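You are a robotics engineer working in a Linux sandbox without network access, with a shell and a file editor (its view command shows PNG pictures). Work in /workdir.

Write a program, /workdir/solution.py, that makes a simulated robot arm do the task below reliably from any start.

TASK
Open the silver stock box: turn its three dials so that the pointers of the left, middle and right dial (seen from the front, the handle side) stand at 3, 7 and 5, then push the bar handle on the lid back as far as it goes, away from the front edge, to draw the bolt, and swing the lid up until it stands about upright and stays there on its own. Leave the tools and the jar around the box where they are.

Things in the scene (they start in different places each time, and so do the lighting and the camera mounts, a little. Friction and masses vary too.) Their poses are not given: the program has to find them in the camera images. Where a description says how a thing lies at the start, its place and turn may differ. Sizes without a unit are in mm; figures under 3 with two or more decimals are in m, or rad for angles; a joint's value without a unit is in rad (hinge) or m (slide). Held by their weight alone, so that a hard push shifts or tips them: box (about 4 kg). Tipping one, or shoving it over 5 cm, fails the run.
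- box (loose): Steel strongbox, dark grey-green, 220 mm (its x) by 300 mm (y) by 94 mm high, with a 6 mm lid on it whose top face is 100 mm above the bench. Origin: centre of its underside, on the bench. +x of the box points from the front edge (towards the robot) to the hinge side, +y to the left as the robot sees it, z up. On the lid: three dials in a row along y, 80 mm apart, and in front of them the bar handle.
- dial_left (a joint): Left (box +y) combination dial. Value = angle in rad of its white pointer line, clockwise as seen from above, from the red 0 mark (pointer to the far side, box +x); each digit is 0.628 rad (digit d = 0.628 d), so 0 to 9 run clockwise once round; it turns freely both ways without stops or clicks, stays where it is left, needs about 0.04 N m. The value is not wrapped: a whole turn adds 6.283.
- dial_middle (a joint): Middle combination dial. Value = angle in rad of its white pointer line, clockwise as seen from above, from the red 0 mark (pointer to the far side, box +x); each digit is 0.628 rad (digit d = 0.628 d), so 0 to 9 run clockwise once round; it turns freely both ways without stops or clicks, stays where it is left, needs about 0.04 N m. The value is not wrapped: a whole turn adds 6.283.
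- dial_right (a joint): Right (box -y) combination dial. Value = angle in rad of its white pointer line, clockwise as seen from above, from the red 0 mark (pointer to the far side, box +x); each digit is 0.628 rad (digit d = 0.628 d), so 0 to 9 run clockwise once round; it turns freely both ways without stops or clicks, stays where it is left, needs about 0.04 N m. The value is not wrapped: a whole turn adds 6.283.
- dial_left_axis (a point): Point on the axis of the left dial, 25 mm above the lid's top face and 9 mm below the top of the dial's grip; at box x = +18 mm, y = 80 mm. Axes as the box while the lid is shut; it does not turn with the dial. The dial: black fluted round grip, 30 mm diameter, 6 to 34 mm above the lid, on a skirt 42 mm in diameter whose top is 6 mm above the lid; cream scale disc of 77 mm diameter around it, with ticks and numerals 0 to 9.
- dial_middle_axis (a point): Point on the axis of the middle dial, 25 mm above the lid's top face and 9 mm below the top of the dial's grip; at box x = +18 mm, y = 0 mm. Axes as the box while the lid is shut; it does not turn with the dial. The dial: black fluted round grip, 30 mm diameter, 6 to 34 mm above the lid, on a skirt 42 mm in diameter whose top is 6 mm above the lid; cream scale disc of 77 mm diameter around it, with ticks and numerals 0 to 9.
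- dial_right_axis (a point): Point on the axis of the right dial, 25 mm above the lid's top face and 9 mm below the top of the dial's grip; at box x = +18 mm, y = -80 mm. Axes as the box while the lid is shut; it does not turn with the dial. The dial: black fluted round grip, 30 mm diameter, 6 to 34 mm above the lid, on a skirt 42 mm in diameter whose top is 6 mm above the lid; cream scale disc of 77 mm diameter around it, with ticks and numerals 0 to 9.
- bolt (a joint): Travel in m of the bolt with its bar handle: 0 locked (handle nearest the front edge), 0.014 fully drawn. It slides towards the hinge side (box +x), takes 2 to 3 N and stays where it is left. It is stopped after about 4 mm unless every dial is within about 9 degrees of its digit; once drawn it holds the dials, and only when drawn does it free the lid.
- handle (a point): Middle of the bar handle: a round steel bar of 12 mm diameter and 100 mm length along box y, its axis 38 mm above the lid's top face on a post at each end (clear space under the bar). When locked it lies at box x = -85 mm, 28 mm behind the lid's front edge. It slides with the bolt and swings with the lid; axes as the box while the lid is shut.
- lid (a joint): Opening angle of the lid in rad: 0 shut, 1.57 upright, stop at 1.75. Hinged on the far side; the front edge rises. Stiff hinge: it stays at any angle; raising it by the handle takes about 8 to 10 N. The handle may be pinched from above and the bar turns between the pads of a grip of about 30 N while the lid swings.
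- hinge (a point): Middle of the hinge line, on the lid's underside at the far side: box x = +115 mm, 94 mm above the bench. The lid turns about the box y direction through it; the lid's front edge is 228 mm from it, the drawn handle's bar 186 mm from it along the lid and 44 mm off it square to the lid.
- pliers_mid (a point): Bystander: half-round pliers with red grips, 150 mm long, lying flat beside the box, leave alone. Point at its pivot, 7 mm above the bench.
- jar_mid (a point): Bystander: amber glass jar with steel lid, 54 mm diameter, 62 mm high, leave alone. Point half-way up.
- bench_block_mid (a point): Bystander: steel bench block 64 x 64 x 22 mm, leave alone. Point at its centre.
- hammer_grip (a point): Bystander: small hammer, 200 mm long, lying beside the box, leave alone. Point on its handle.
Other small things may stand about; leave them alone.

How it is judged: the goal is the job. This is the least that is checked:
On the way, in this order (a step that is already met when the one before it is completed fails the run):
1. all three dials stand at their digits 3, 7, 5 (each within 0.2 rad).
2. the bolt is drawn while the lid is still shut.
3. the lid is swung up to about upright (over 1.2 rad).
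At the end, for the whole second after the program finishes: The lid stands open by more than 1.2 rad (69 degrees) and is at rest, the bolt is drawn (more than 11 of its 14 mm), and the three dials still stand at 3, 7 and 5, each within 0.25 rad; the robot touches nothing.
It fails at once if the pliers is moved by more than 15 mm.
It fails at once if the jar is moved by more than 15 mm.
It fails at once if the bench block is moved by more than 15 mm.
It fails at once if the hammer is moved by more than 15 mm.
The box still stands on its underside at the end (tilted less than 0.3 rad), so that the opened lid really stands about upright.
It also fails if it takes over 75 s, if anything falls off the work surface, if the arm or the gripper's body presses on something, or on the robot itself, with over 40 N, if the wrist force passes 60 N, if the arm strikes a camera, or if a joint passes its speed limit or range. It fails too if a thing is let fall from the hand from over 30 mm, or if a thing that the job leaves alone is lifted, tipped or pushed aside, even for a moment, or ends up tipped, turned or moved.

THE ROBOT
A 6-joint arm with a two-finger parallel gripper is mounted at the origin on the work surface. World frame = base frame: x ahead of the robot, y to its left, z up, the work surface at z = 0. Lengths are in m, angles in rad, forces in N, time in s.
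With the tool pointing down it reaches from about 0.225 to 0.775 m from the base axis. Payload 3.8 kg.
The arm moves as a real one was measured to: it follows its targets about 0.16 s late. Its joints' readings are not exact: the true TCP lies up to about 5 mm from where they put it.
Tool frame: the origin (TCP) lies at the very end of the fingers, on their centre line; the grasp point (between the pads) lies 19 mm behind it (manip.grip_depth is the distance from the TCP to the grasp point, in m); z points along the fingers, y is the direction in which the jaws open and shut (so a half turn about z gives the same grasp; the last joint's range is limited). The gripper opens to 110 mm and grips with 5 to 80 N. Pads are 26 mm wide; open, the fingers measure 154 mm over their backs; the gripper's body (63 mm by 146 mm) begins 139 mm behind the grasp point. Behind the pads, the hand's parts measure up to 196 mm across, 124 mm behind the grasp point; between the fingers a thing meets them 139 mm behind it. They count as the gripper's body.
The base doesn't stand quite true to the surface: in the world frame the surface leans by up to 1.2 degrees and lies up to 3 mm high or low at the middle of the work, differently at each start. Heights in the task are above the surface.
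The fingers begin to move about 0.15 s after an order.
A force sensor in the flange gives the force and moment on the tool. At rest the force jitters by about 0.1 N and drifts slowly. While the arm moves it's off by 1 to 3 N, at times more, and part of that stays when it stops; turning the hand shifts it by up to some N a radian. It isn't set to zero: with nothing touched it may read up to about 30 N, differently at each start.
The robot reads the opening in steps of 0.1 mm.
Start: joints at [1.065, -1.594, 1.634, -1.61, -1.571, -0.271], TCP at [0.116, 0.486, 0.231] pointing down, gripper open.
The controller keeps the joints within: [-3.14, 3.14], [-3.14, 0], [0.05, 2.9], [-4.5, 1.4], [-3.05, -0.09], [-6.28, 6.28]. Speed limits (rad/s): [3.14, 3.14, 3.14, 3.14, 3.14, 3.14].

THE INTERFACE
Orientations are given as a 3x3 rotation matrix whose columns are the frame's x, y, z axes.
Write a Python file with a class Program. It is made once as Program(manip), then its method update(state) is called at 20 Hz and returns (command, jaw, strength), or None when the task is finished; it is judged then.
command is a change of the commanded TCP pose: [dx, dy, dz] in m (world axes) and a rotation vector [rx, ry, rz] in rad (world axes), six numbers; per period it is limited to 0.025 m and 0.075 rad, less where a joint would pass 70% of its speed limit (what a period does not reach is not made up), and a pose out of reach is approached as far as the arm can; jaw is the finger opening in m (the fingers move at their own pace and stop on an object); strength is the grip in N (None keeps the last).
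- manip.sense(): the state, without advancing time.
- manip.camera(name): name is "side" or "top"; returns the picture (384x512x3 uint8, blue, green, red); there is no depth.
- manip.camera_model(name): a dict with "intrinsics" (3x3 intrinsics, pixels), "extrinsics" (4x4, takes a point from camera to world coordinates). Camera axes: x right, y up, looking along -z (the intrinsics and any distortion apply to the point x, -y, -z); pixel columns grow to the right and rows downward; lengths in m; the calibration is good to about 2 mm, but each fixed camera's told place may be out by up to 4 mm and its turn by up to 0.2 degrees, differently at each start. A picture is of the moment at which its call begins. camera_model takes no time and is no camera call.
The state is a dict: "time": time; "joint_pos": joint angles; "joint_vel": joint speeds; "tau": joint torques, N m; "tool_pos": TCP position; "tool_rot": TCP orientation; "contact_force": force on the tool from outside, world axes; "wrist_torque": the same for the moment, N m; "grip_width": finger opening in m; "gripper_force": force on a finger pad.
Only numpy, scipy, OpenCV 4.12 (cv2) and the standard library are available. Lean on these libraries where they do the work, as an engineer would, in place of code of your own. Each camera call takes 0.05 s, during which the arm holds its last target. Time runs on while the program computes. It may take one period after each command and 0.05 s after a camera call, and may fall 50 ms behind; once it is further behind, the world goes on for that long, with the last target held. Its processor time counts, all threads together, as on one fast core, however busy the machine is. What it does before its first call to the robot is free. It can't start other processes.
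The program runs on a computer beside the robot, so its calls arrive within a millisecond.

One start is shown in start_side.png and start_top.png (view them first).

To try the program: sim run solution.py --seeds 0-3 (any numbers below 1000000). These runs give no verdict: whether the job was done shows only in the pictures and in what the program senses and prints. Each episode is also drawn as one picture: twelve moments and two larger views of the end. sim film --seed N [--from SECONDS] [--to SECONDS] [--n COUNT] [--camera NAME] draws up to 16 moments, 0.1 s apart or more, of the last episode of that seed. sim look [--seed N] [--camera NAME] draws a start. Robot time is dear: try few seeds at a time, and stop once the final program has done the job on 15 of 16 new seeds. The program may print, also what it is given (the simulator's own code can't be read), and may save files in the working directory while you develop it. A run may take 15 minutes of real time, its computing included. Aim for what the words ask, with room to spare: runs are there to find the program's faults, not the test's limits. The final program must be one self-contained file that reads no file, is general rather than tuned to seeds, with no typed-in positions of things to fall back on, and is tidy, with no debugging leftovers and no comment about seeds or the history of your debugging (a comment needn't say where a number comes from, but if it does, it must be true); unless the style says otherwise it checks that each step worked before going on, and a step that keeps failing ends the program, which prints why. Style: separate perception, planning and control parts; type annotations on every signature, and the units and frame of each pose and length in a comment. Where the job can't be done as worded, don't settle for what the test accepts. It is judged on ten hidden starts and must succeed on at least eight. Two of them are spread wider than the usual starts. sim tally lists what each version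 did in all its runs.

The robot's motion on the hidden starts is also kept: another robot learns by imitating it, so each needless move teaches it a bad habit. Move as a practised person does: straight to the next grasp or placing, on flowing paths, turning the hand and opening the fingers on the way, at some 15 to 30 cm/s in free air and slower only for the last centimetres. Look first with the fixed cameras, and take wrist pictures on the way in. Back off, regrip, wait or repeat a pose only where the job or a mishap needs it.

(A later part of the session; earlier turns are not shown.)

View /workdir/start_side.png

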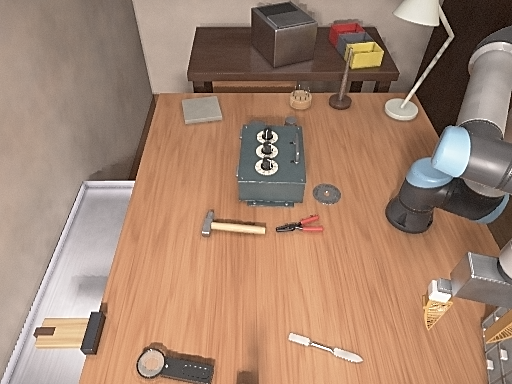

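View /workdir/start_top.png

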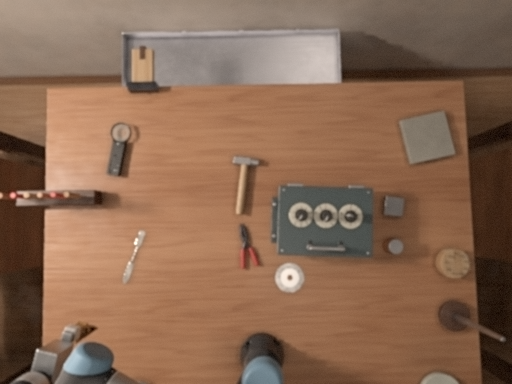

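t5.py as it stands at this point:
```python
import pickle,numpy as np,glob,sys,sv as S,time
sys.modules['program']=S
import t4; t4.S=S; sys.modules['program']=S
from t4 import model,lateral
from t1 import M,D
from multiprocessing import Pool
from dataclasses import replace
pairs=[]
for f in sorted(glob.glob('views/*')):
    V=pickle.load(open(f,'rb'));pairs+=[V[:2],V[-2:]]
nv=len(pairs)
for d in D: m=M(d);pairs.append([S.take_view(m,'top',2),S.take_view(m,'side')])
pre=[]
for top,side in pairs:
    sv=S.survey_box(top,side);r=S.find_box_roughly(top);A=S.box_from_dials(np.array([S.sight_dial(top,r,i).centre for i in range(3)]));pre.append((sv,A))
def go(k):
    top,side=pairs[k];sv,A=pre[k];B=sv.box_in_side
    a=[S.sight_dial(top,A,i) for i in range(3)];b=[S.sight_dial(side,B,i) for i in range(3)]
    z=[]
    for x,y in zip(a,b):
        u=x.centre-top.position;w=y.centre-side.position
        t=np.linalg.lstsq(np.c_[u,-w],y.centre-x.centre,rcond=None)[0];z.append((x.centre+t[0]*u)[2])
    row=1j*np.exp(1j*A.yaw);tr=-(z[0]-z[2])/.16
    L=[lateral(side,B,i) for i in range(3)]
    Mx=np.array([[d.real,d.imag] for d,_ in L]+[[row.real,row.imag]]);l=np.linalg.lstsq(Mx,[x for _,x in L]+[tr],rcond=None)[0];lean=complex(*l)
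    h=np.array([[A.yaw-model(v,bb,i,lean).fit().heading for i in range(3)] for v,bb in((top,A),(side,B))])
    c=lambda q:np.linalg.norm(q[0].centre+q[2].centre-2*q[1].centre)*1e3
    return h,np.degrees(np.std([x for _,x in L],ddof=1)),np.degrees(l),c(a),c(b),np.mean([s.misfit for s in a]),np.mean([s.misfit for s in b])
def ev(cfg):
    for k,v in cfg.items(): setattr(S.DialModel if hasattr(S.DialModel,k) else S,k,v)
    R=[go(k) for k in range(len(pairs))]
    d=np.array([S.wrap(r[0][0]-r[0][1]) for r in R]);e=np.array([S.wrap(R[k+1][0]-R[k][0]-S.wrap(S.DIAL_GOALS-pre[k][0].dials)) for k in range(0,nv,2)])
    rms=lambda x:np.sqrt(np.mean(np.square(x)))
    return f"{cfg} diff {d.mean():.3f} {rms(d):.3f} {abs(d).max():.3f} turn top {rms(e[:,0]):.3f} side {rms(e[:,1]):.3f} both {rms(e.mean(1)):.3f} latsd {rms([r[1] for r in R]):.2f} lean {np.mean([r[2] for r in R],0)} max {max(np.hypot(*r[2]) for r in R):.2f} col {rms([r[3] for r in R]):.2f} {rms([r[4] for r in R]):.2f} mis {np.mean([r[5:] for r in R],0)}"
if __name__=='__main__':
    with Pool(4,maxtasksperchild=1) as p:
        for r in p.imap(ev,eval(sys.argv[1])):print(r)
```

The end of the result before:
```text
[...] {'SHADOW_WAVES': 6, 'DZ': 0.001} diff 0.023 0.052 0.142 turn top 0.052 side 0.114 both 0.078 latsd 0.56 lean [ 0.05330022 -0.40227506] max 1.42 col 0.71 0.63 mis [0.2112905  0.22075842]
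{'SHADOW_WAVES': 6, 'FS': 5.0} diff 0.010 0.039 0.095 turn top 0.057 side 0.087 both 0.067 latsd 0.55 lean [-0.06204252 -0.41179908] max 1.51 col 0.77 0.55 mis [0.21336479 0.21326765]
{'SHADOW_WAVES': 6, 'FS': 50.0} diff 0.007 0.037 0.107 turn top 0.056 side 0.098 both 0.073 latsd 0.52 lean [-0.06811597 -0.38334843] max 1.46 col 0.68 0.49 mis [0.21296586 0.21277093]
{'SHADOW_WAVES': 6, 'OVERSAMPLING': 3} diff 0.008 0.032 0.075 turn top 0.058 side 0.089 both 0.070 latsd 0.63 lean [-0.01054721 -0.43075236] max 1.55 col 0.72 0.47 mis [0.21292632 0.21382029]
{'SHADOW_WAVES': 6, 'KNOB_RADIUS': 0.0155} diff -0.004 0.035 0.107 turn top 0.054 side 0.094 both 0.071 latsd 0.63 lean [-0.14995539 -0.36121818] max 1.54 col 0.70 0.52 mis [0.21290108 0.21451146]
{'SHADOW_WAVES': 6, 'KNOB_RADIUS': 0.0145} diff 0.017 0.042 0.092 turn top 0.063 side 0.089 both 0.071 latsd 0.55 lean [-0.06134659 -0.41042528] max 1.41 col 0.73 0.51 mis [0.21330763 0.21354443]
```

```bash
cd /workdir; cat > dbg3.py <<'E'

_tv=take_view;_V=[]
def take_view(*a):
    v=_tv(*a);_V.append(v);return v
def _run(self):
    out=[(_V[-2],_V[-1],np.zeros(3))];tot=np.zeros(3)
    self._check_last_dial=lambda:None
    for t in([2*np.pi,-2*np.pi,.01],[-1.57,1.57,-1.57],[-1.57,1.57,-1.57],[-1.57,1.57,-1.57]):
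        self.turns=np.array(t);self.due=[0,1,2];tot=tot+t
        yield from self._set_dials()
        yield from self.arm.travel(path_to_lookout(self.arm.pose, self.box), self.arm.jaw)
        yield from self.arm.hold(.2)
        a,b=take_view(self.manip,'top',2),take_view(self.manip,'side');out.append((a,b,tot))
        print(wrap(survey_box(a,b).dials-self.survey.dials-tot).round(3))
    _p.dump(out,open(f'/workdir/cal/{_t.time_ns()}.pkl','wb'))
Job.run=_run
E
mkdir -p cal; cat solution.py dbg.py dbg3.py > e2.py; sim run e2.py --seeds 1,3 | grep -v "checks\|@"
```

```text
seed 1: ran (69.64 s, 1.39 s of it while the program computed)
  peaks (forces smoothed over 0.04 s; joint_speed as a share of its limit): {'wrist_N': 4.38, 'joint_speed': 0.57}
  printed:
    [-0.012 -0.005 -0.014]
    [-0.058  0.056 -0.023]
    [-0.001  0.051 -0.093]
    [ 0.068  0.022 -0.091]
    /workdir/logs/1799214764193543764.pkl box [0.545 0.054 0.001] -0.1 [2.89 3.03 5.21] end 1.55
seed 3: ran (68.84 s, 1.24 s of it while the program computed)
  peaks (forces smoothed over 0.04 s; joint_speed as a share of its limit): {'wrist_N': 7.15, 'joint_speed': 0.6}
  printed:
    [-0.017  0.012 -0.013]
    [ 0.081 -0.109  0.094]
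    [ 0.091 -0.127  0.114]
    [-0.002 -0.008 -0.041]
    /workdir/logs/1799214754814000241.pkl box [ 0.509 -0.005 -0.001] -0.2 [3.83 2.89 4.15] end 1.55
seed 1 drawn, picture: /workdir/pics/film_19_1.png
seed 3 drawn, picture: /workdir/pics/film_19_3.png
2 run
```

```bash
cd /workdir; python3 - <<'E'
s=open('t5.py').read()
s=s.replace("for d in D: m=M(d)","CAL=[]\nfor f in sorted(glob.glob('cal/*')):\n    V=pickle.load(open(f,'rb'))[1:];CAL.append((len(pairs),np.array([v[2] for v in V])));pairs+=[v[:2] for v in V]\nfor d in D: m=M(d)")
s=s.replace('    return f"{cfg} diff','''    E=[]
    for k,t in CAL:
        x=S.wrap(np.array([r[0] for r in R[k:k+4]])-t[:,None]-R[k][0].mean(0));E.append(x-x.mean((0,1)))
        if not cfg or 'V' in cfg:print(E[-1].reshape(4,6),[r[2] for r in R[k:k+4]])
    E=np.array(E)
    return f"{cfg} CAL {rms(E[:,:,0]):.3f} {rms(E[:,:,1]):.3f} {rms(E.mean(2)):.3f} diff''')
open('t5.py','w').write(s)
E
OMP_NUM_THREADS=1 python3 t5.py "[{}]+[dict(SHADOW_WAVES=4,OVERSAMPLING=3,**k) for k in [dict(V=1),dict(RINGS=(.028,.035)),dict(KS=1),dict(DZ=.001),dict(DZ=-.001),dict(KNOB_TOP=.035),dict(KNOB_TOP=.033),dict(KNOB_RADIUS=.016),dict(KNOB_RADIUS=.014),dict(POINTER_END=.015),dict(POINTER_END=.022),dict(POINTER_START=-.001),dict(POINTER_START=.004),dict(POINTER_WIDTH=.003),dict(SKIRT_RADIUS=.02)]]"
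```

```text
[[-0.007  0.108 -0.007 -0.04   0.079 -0.031]
 [ 0.002 -0.02   0.027  0.063 -0.011  0.082]
 [-0.05  -0.059 -0.033  0.024 -0.025  0.038]
 [ 0.004 -0.042 -0.018  0.005 -0.03  -0.058]] [array([-1.215, -0.169]), array([-0.687, -0.172]), array([-0.983, -0.196]), array([-1.645, -0.01 ])]
[[-0.035 -0.031  0.035  0.006 -0.027  0.019]
 [-0.021 -0.039  0.074  0.012  0.05  -0.038]
 [-0.02   0.02  -0.052 -0.031 -0.008  0.028]
 [ 0.031  0.028 -0.01   0.058  0.008 -0.057]] [array([ 0.088, -0.059]), array([ 0.895, -0.251]), array([ 0.452, -0.153]), array([ 0.806, -0.211])]
{} CAL 0.040 0.041 0.032 diff 0.002 0.045 0.131 turn top 0.048 side 0.067 both 0.049 latsd 0.64 lean [-0.133 -0.252] max 1.88 col 0.83 0.49 mis [0.287 0.241]
[[-0.021  0.094 -0.011 -0.04   0.027 -0.026]
 [-0.003 -0.016  0.027  0.073 -0.015  0.077]
 [-0.045 -0.037  0.004  0.031 -0.023  0.015]
 [ 0.005 -0.008 -0.023 -0.001 -0.021 -0.063]] [array([-0.605, -0.295]), array([-0.957, -0.165]), array([-1.382, -0.111]), array([-1.014, -0.209])]
[[-0.024 -0.03   0.029  0.018 -0.041  0.039]
 [-0.063 -0.014  0.083 -0.014  0.074 -0.032]
 [-0.009  0.008 -0.041 -0.024 -0.012 -0.019]
 [ 0.041  0.025 -0.006  0.075 -0.01  -0.052]] [array([ 0.247, -0.057]), array([ 0.306, -0.133]), array([-0.237, -0.059]), array([ 0.352, -0.149])]
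{'SHADOW_WAVES': 4, 'OVERSAMPLING': 3, 'V': 1} CAL 0.036 0.041 0.031 diff 0.006 0.037 0.115 turn top 0.053 side 0.080 both 0.063 latsd 0.61 lean [-0.121 -0.329] max 1.41 col 0.69 0.42 mis [0.224 0.22 ]
{'SHADOW_WAVES': 4, 'OVERSAMPLING': 3, 'RINGS': (0.028, 0.035)} CAL 0.037 0.043 0.033 diff 0.002 0.037 0.080 turn top 0.053 side 0.083 both 0.064 latsd 0.63 lean [-0.118 -0.3  ] max 1.46 col 0.61 0.35 mis [0.202 0.215]
{'SHADOW_WAVES': 4, 'OVERSAMPLING': 3, 'KS': 1} CAL 0.031 0.041 0.024 diff -0.009 0.049 0.158 turn top 0.046 side 0.091 both 0.062 latsd 0.63 lean [-0.182 -0.363] max 1.66 col 0.61 0.51 mis [0.212 0.214]
{'SHADOW_WAVES': 4, 'OVERSAMPLING': 3, 'DZ': 0.001} CAL 0.040 0.041 0.032 diff 0.018 0.051 0.182 turn top 0.054 side 0.122 both 0.084 latsd 0.64 lean [-0.14894376 -0.2991755 ] max 1.46 col 0.70 0.53 mis [0.22251238 0.22707075]
{'SHADOW_WAVES': 4, 'OVERSAMPLING': 3, 'DZ': -0.001} CAL 0.039 0.062 0.044 diff -0.011 0.044 0.114 turn top 0.054 side 0.087 both 0.066 latsd 0.62 lean [-0.13870303 -0.35130976] max 1.40 col 0.70 0.34 mis [0.22631478 0.22085263]
{'SHADOW_WAVES': 4, 'OVERSAMPLING': 3, 'KNOB_TOP': 0.035} CAL 0.037 0.063 0.042 diff -0.013 0.055 0.146 turn top 0.047 side 0.103 both 0.069 latsd 0.69 lean [-0.08766581 -0.3493573 ] max 1.49 col 0.70 0.43 mis [0.22436475 0.22244828]
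{'SHADOW_WAVES': 4, 'OVERSAMPLING': 3, 'KNOB_TOP': 0.033} CAL 0.042 0.050 0.035 diff 0.026 0.060 0.226 turn top 0.056 side 0.135 both 0.091 latsd 0.63 lean [-0.19637761 -0.31127391] max 1.42 col 0.69 0.45 mis [0.22434331 0.21901309]
{'SHADOW_WAVES': 4, 'OVERSAMPLING': 3, 'KNOB_RADIUS': 0.016} CAL 0.038 0.048 0.037 diff -0.008 0.045 0.125 turn top 0.048 side 0.090 both 0.065 latsd 0.71 lean [-0.19804748 -0.28554554] max 1.84 col 0.67 0.44 mis [0.22399944 0.22480821]
{'SHADOW_WAVES': 4, 'OVERSAMPLING': 3, 'KNOB_RADIUS': 0.014} CAL 0.039 0.045 0.032 diff 0.017 0.054 0.127 turn top 0.054 side 0.100 both 0.071 latsd 0.67 lean [ 0.05330619 -0.35807543] max 1.50 col 0.69 0.47 mis [0.2250308  0.22597153]
{'SHADOW_WAVES': 4, 'OVERSAMPLING': 3, 'POINTER_END': 0.015} CAL 0.043 0.053 0.040 diff -0.036 0.221 1.912 turn top 0.064 side 0.080 both 0.066 latsd 0.63 lean [-0.17241528 -0.32003891] max 1.49 col 0.67 0.45 mis [0.22787679 0.22522561]
{'SHADOW_WAVES': 4, 'OVERSAMPLING': 3, 'POINTER_END': 0.022} CAL 0.042 0.035 0.033 diff 0.003 0.035 0.081 turn top 0.051 side 0.074 both 0.061 latsd 0.65 lean [-0.11011388 -0.32947107] max 1.45 col 0.71 0.43 mis [0.22598185 0.22001854]
{'SHADOW_WAVES': 4, 'OVERSAMPLING': 3, 'POINTER_START': -0.001} CAL 0.038 0.041 0.032 diff 0.004 0.038 0.103 turn top 0.049 side 0.087 both 0.064 latsd 0.65 lean [-0.21800347 -0.30187653] max 1.29 col 0.72 0.43 mis [0.22669406 0.22185665]
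{'SHADOW_WAVES': 4, 'OVERSAMPLING': 3, 'POINTER_START': 0.004} CAL 0.039 0.043 0.033 diff 0.006 0.040 0.116 turn top 0.052 side 0.081 both 0.063 latsd 0.71 lean [-0.07899251 -0.34717577] max 1.50 col 0.68 0.42 mis [0.22601042 0.22124236]
{'SHADOW_WAVES': 4, 'OVERSAMPLING': 3, 'POINTER_WIDTH': 0.003} CAL 0.038 0.039 0.030 diff 0.003 0.041 0.121 turn top 0.047 side 0.079 both 0.059 latsd 0.66 lean [-0.14498657 -0.33063921] max 1.42 col 0.69 0.43 mis [0.22438834 0.21941894]
{'SHADOW_WAVES': 4, 'OVERSAMPLING': 3, 'SKIRT_RADIUS': 0.02} CAL 0.039 0.048 0.036 diff 0.004 0.046 0.199 turn top 0.045 side 0.116 both 0.075 latsd 0.61 lean [-0.22677123 -0.37201491] max 1.50 col 0.75 0.47 mis [0.24024014 0.24206367]
```

```bash
cd /workdir; cat > t6.py <<'E'
from t5 import *
import cv2
def strip(v,b,y0):
    x,y=np.meshgrid(np.arange(-.1,.1001,.002),y0+np.arange(-.014,.0141,.0005))
    P=b.origin+np.stack([x,y,x*0+.1],-1)@S.about_z(b.yaw).T
    return cv2.remap(v.grey**(1/2.2),v.project(P).astype(np.float32),None,cv2.INTER_CUBIC)
def edge(v,b,y0):
    sl=np.radians(np.arange(-2.5,2.51,.05));sc=[]
    x,y=np.meshgrid(np.arange(-.1,.1001,.002),y0+np.arange(-.006,.0061,.0005))
    for s in sl:
        P=b.origin+np.stack([x,y+s*x,x*0+.1],-1)@S.about_z(b.yaw).T
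        g=np.diff(cv2.remap(v.grey**(1/2.2),v.project(P).astype(np.float32),None,cv2.INTER_CUBIC),axis=0)
        sc.append((g.mean(1)**2).sum())
    k=np.argmax(sc);r=b.point([0,y0,.1])-v.position
    return sl[k],(r@b.direction([0,1,0]))/-r[2]
T=[]
for k,((top,side),(sv,A)) in enumerate(zip(pairs,pre)):
    B=sv.box_in_side;o=[];e=[]
    for y in(.153,-.153):
        a,sa=edge(top,A,y);b,sb=edge(side,B,y);o.append(((b+B.yaw)-(a+A.yaw))/(sb-sa));e+=[a,b]
    print(k,'edges',np.degrees(e),'rise',np.degrees(o),'yawdiff %.2f'%np.degrees(B.yaw-A.yaw),go(k)[2])
    if k>=14:T.append(np.hstack([strip(v,bb,y) for v,bb in((top,A),(side,B)) for y in(.153,-.153)]))
cv2.imwrite('z.png',cv2.resize((np.vstack(T)*20).clip(0,255).astype(np.uint8),None,fx=3,fy=1.5))
E
OMP_NUM_THREADS=1 python3 t6.py
```

View /workdir/z.png

```text
0 edges [-0.5   1.   -0.15 -0.65] rise [-1.807  0.79 ] yawdiff -0.15 [-0.777 -0.998]
1 edges [-1.3   1.05  0.1  -0.5 ] rise [-2.998  0.864] yawdiff -0.11 [-0.366 -1.266]
2 edges [-0.5   0.85  0.85  2.3 ] rise [-1.624 -1.571] yawdiff 0.03 [ 0.724 -0.118]
3 edges [-0.7   0.85  1.4   2.35] rise [-1.82  -1.004] yawdiff -0.01 [ 0.839 -0.193]
4 edges [ 0.35 -0.35 -0.   -0.75] rise [0.962 0.917] yawdiff -0.13 [-1.347 -0.133]
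5 edges [ 0.45 -0.4   0.15 -1.3 ] rise [1.078 1.595] yawdiff -0.08 [-1.284 -0.129]
6 edges [ 0.5  -0.3   0.3  -1.25] rise [1.038 1.715] yawdiff -0.10 [-1.215 -0.169]
7 edges [ 0.35 -0.25  0.3  -1.  ] rise [0.828 1.474] yawdiff -0.11 [-0.687 -0.172]
8 edges [ 0.5  -0.35  0.15 -1.  ] rise [1.096 1.298] yawdiff -0.10 [-0.983 -0.196]
9 edges [ 0.55 -0.35  0.15 -1.25] rise [1.191 1.592] yawdiff -0.13 [-1.645 -0.01 ]
10 edges [-0.6   0.75  1.45  2.2 ] rise [-1.64  -0.841] yawdiff 0.04 [ 0.088 -0.059]
11 edges [-0.6   0.8   0.65  2.25] rise [-1.763 -1.803] yawdiff 0.09 [ 0.895 -0.251]
12 edges [-0.5   0.75  1.5   2.3 ] rise [-1.583 -0.949] yawdiff 0.09 [ 0.452 -0.153]
13 edges [-0.55  0.75  1.45  2.25] rise [-1.571 -0.885] yawdiff 0.03 [ 0.806 -0.211]
14 edges [-0.9  0.8 -0.   1.8] rise [-2.083 -1.992] yawdiff 0.03 [ 0.622 -1.087]
15 edges [-0.45  0.8   0.85  2.3 ] rise [-1.519 -1.583] yawdiff 0.04 [ 0.735 -0.13 ]
16 edges [-1.85  1.    0.05 -0.7 ] rise [-3.605  1.104] yawdiff -0.16 [-0.788 -0.985]
17 edges [-0.1   0.35 -0.15  0.7 ] rise [-1.022 -1.377] yawdiff 0.36 [ 0.365 -0.096]
18 edges [ 0.55 -0.3  -0.05 -0.25] rise [1.134 0.342] yawdiff -0.13 [-1.237 -0.148]
19 edges [-0.55  0.65 -0.2  -1.55] rise [-1.632  1.545] yawdiff 0.04 [-1.851 -0.321]
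20 edges [-0.15  0.4  -0.3   2.5 ] rise [-0.673 -3.454] yawdiff -0.08 [1.64  0.624]
21 edges [ 0.85 -0.    0.3   1.25] rise [ 0.885 -1.326] yawdiff 0.17 [ 0.188 -0.66 ]
22 edges [-0.3  0.8 -0.2 -1.2] rise [-1.478  1.196] yawdiff 0.01 [1.558 0.159]
23 edges [-0.    0.7   0.1   0.65] rise [-1.343 -1.041] yawdiff 0.39 [-0.425  0.199]
24 edges [-0.05  1.2  -0.3  -2.5 ] rise [-1.661  2.289] yawdiff 0.12 [ 1.277 -0.798]
25 edges [ 0.25 -0.5  -0.4  -1.45] rise [1.017 1.28 ] yawdiff 0.01 [-1.049  0.739]
```

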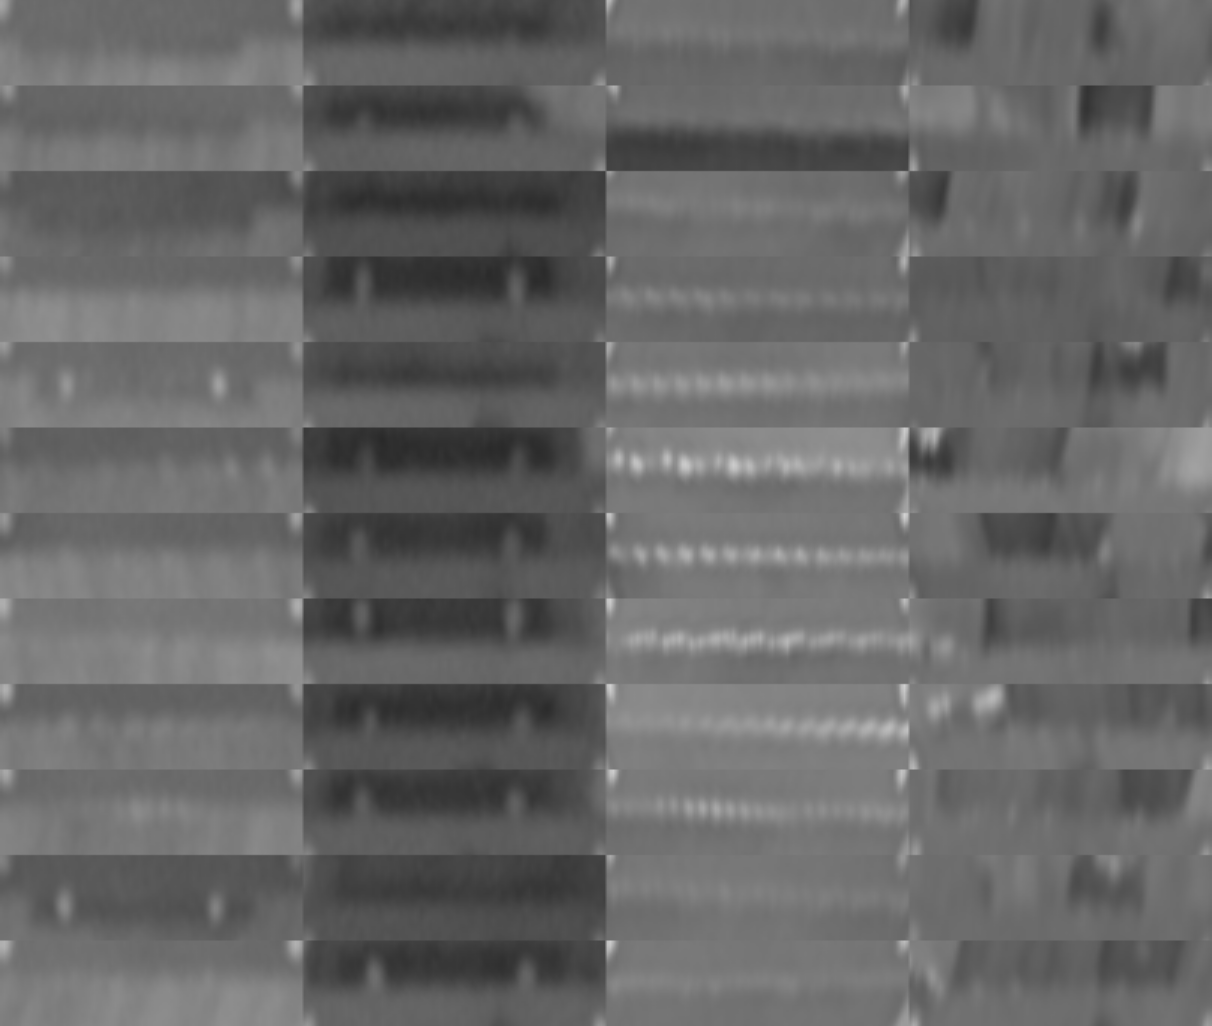

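```bash
cd /workdir; cat > t7.py <<'E'
from t5 import *
import cv2
T=[]
def screw(v,b,x0,y0):
    g=np.arange(-.010,.0101,.0005);x,y=np.meshgrid(x0+g,y0+g,indexing='ij')
    P=b.origin+np.stack([x,y,x*0+.1],-1)@S.about_z(b.yaw).T
    im=cv2.remap(v.grey,v.project(P).astype(np.float32),None,cv2.INTER_CUBIC)
    T.append(im)
    w=np.maximum(im-np.median(im),0)*(np.hypot(x-x0,y-y0)<.009);w=np.maximum(w-.4*w.max(),0)
    return (P*w[...,None]).sum((0,1))/w.sum()
C=[(sx*.1,sy*.139) for sx in(1,-1) for sy in(1,-1)]
for k,((top,side),(sv,A)) in enumerate(zip(pairs,pre)):
    B=sv.box_in_side;Q=[];O=[]
    for c in C:
        x,y=screw(top,A,*c),screw(side,B,*c);O.append((x-A.point([*c,.1]))@S.about_z(A.yaw))
        u=x-top.position;w=y-side.position
        t=np.linalg.lstsq(np.c_[u,-w],y-x,rcond=None)[0];Q.append(x+t[0]*u)
    Q=np.array(Q);Mx=np.c_[Q[:,:2],np.ones(4)];p=np.linalg.lstsq(Mx,Q[:,2],rcond=None)[0]
    print(k,np.degrees(-p[:2]),'res %.2f'%((Mx@p-Q[:,2])[0]*1e3),go(k)[2],(np.array(O)[:,:2].ravel()*1e3).round(1))
T=np.array(T).reshape(-1,8,41,41)[14:]
cv2.imwrite('z.png',cv2.resize((np.vstack([np.hstack(t) for t in T])*2).clip(0,255).astype(np.uint8),None,fx=2,fy=2))
E
OMP_NUM_THREADS=1 python3 t7.py
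```

View /workdir/z.png

```text
0 [ 0.005 -0.767] res -0.16 [-0.777 -0.998] [-2.7  0.6 -3.8  3.1  1.3 -0.3  1.5  2.8]
1 [-0.079 -0.825] res 0.05 [-0.366 -1.266] [-2.7  0.6 -3.8  3.2  1.4  0.1  1.5  2.7]
2 [ 1.126 -0.195] res -0.08 [ 0.724 -0.118] [-1.7 -1.3 -1.9  2.   3.9 -0.3  2.3  2.1]
3 [ 1.163 -0.206] res -0.13 [ 0.839 -0.193] [-1.9 -1.2 -1.9  1.9  3.9 -0.3  2.3  2.2]
4 [-1.074 -0.05 ] res -0.33 [-1.347 -0.133] [-2.3  1.4 -1.8  2.8  1.5 -0.2  1.3  3.5]
5 [-1.08  -0.008] res -0.40 [-1.284 -0.129] [-2.3  1.5 -1.8  2.9  1.6 -0.3  1.2  3.6]
6 [-1.008 -0.002] res -0.40 [-1.215 -0.169] [-2.3  1.4 -1.8  2.8  1.6 -0.3  1.2  3.7]
7 [-1.064  0.033] res -0.37 [-0.687 -0.172] [-2.4  1.3 -1.7  3.   1.4 -0.4  1.3  3.6]
8 [-1.077  0.009] res -0.41 [-0.983 -0.196] [-2.5  1.4 -1.8  2.8  1.5 -0.4  1.2  3.5]
9 [-1.076  0.002] res -0.37 [-1.645 -0.01 ] [-2.3  1.4 -1.8  2.8  1.5 -0.4  1.2  3.6]
10 [ 1.153 -0.209] res -0.09 [ 0.088 -0.059] [-1.8 -1.3 -2.   1.8  3.9 -0.3  2.3  2.1]
11 [ 1.1   -0.213] res -0.16 [ 0.895 -0.251] [-1.8 -1.  -1.8  2.   3.8 -0.4  2.5  2. ]
12 [ 1.157 -0.191] res -0.08 [ 0.452 -0.153] [-1.9 -1.1 -1.9  2.   3.8 -0.3  2.4  2.1]
13 [ 1.126 -0.215] res -0.06 [ 0.806 -0.211] [-1.9 -1.2 -1.9  1.9  3.8 -0.3  2.3  2. ]
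14 [-0.164 -0.915] res 0.53 [ 0.622 -1.087] [-2.9  1.3 -2.5  2.5  0.3  0.7  2.   2.2]
15 [ 1.12  -0.211] res -0.11 [ 0.735 -0.13 ] [-1.8 -1.2 -1.9  1.8  3.9 -0.3  2.2  2.1]
16 [ 0.018 -0.762] res -0.21 [-0.788 -0.985] [-2.6  0.6 -3.8  3.1  1.6 -0.3  1.6  2.9]
17 [1.471 0.247] res -0.87 [ 0.365 -0.096] [-2.7 -0.4 -2.1  2.4  2.  -0.1  1.1  3.2]
18 [-1.091 -0.037] res -0.30 [-1.237 -0.148] [-2.4  1.4 -1.7  2.9  1.7 -0.3  1.2  3.5]
19 [ 0.295 -1.06 ] res 1.11 [-1.851 -0.321] [-2.5  0.4 -3.1  3.5  1.9  0.5  2.8  3.3]
20 [0.602 0.027] res 0.25 [1.64  0.624] [-3.1  0.5 -2.2  1.5  1.9  1.3  0.7  1.9]
21 [-0.287 -1.01 ] res 0.25 [ 0.188 -0.66 ] [-2.4  1.9 -2.6  1.9  1.2  1.2  1.8  1.5]
22 [ 0.798 -0.067] res -0.08 [1.558 0.159] [-2.5  0.5 -2.6  2.   2.6  1.2  2.2  2.3]
23 [0.868 0.321] res 0.21 [-0.425  0.199] [-2.5 -0.1 -2.5  3.3  2.8  0.2  2.1  2.6]
24 [ 1.408 -0.726] res -0.88 [ 1.277 -0.798] [-3.1  0.5 -3.   2.1  0.5  1.   1.9  2.8]
25 [-0.565  0.248] res 0.26 [-1.049  0.739] [-3.5  0.4 -2.5  2.8  1.6  0.3  2.1  2.2]
```

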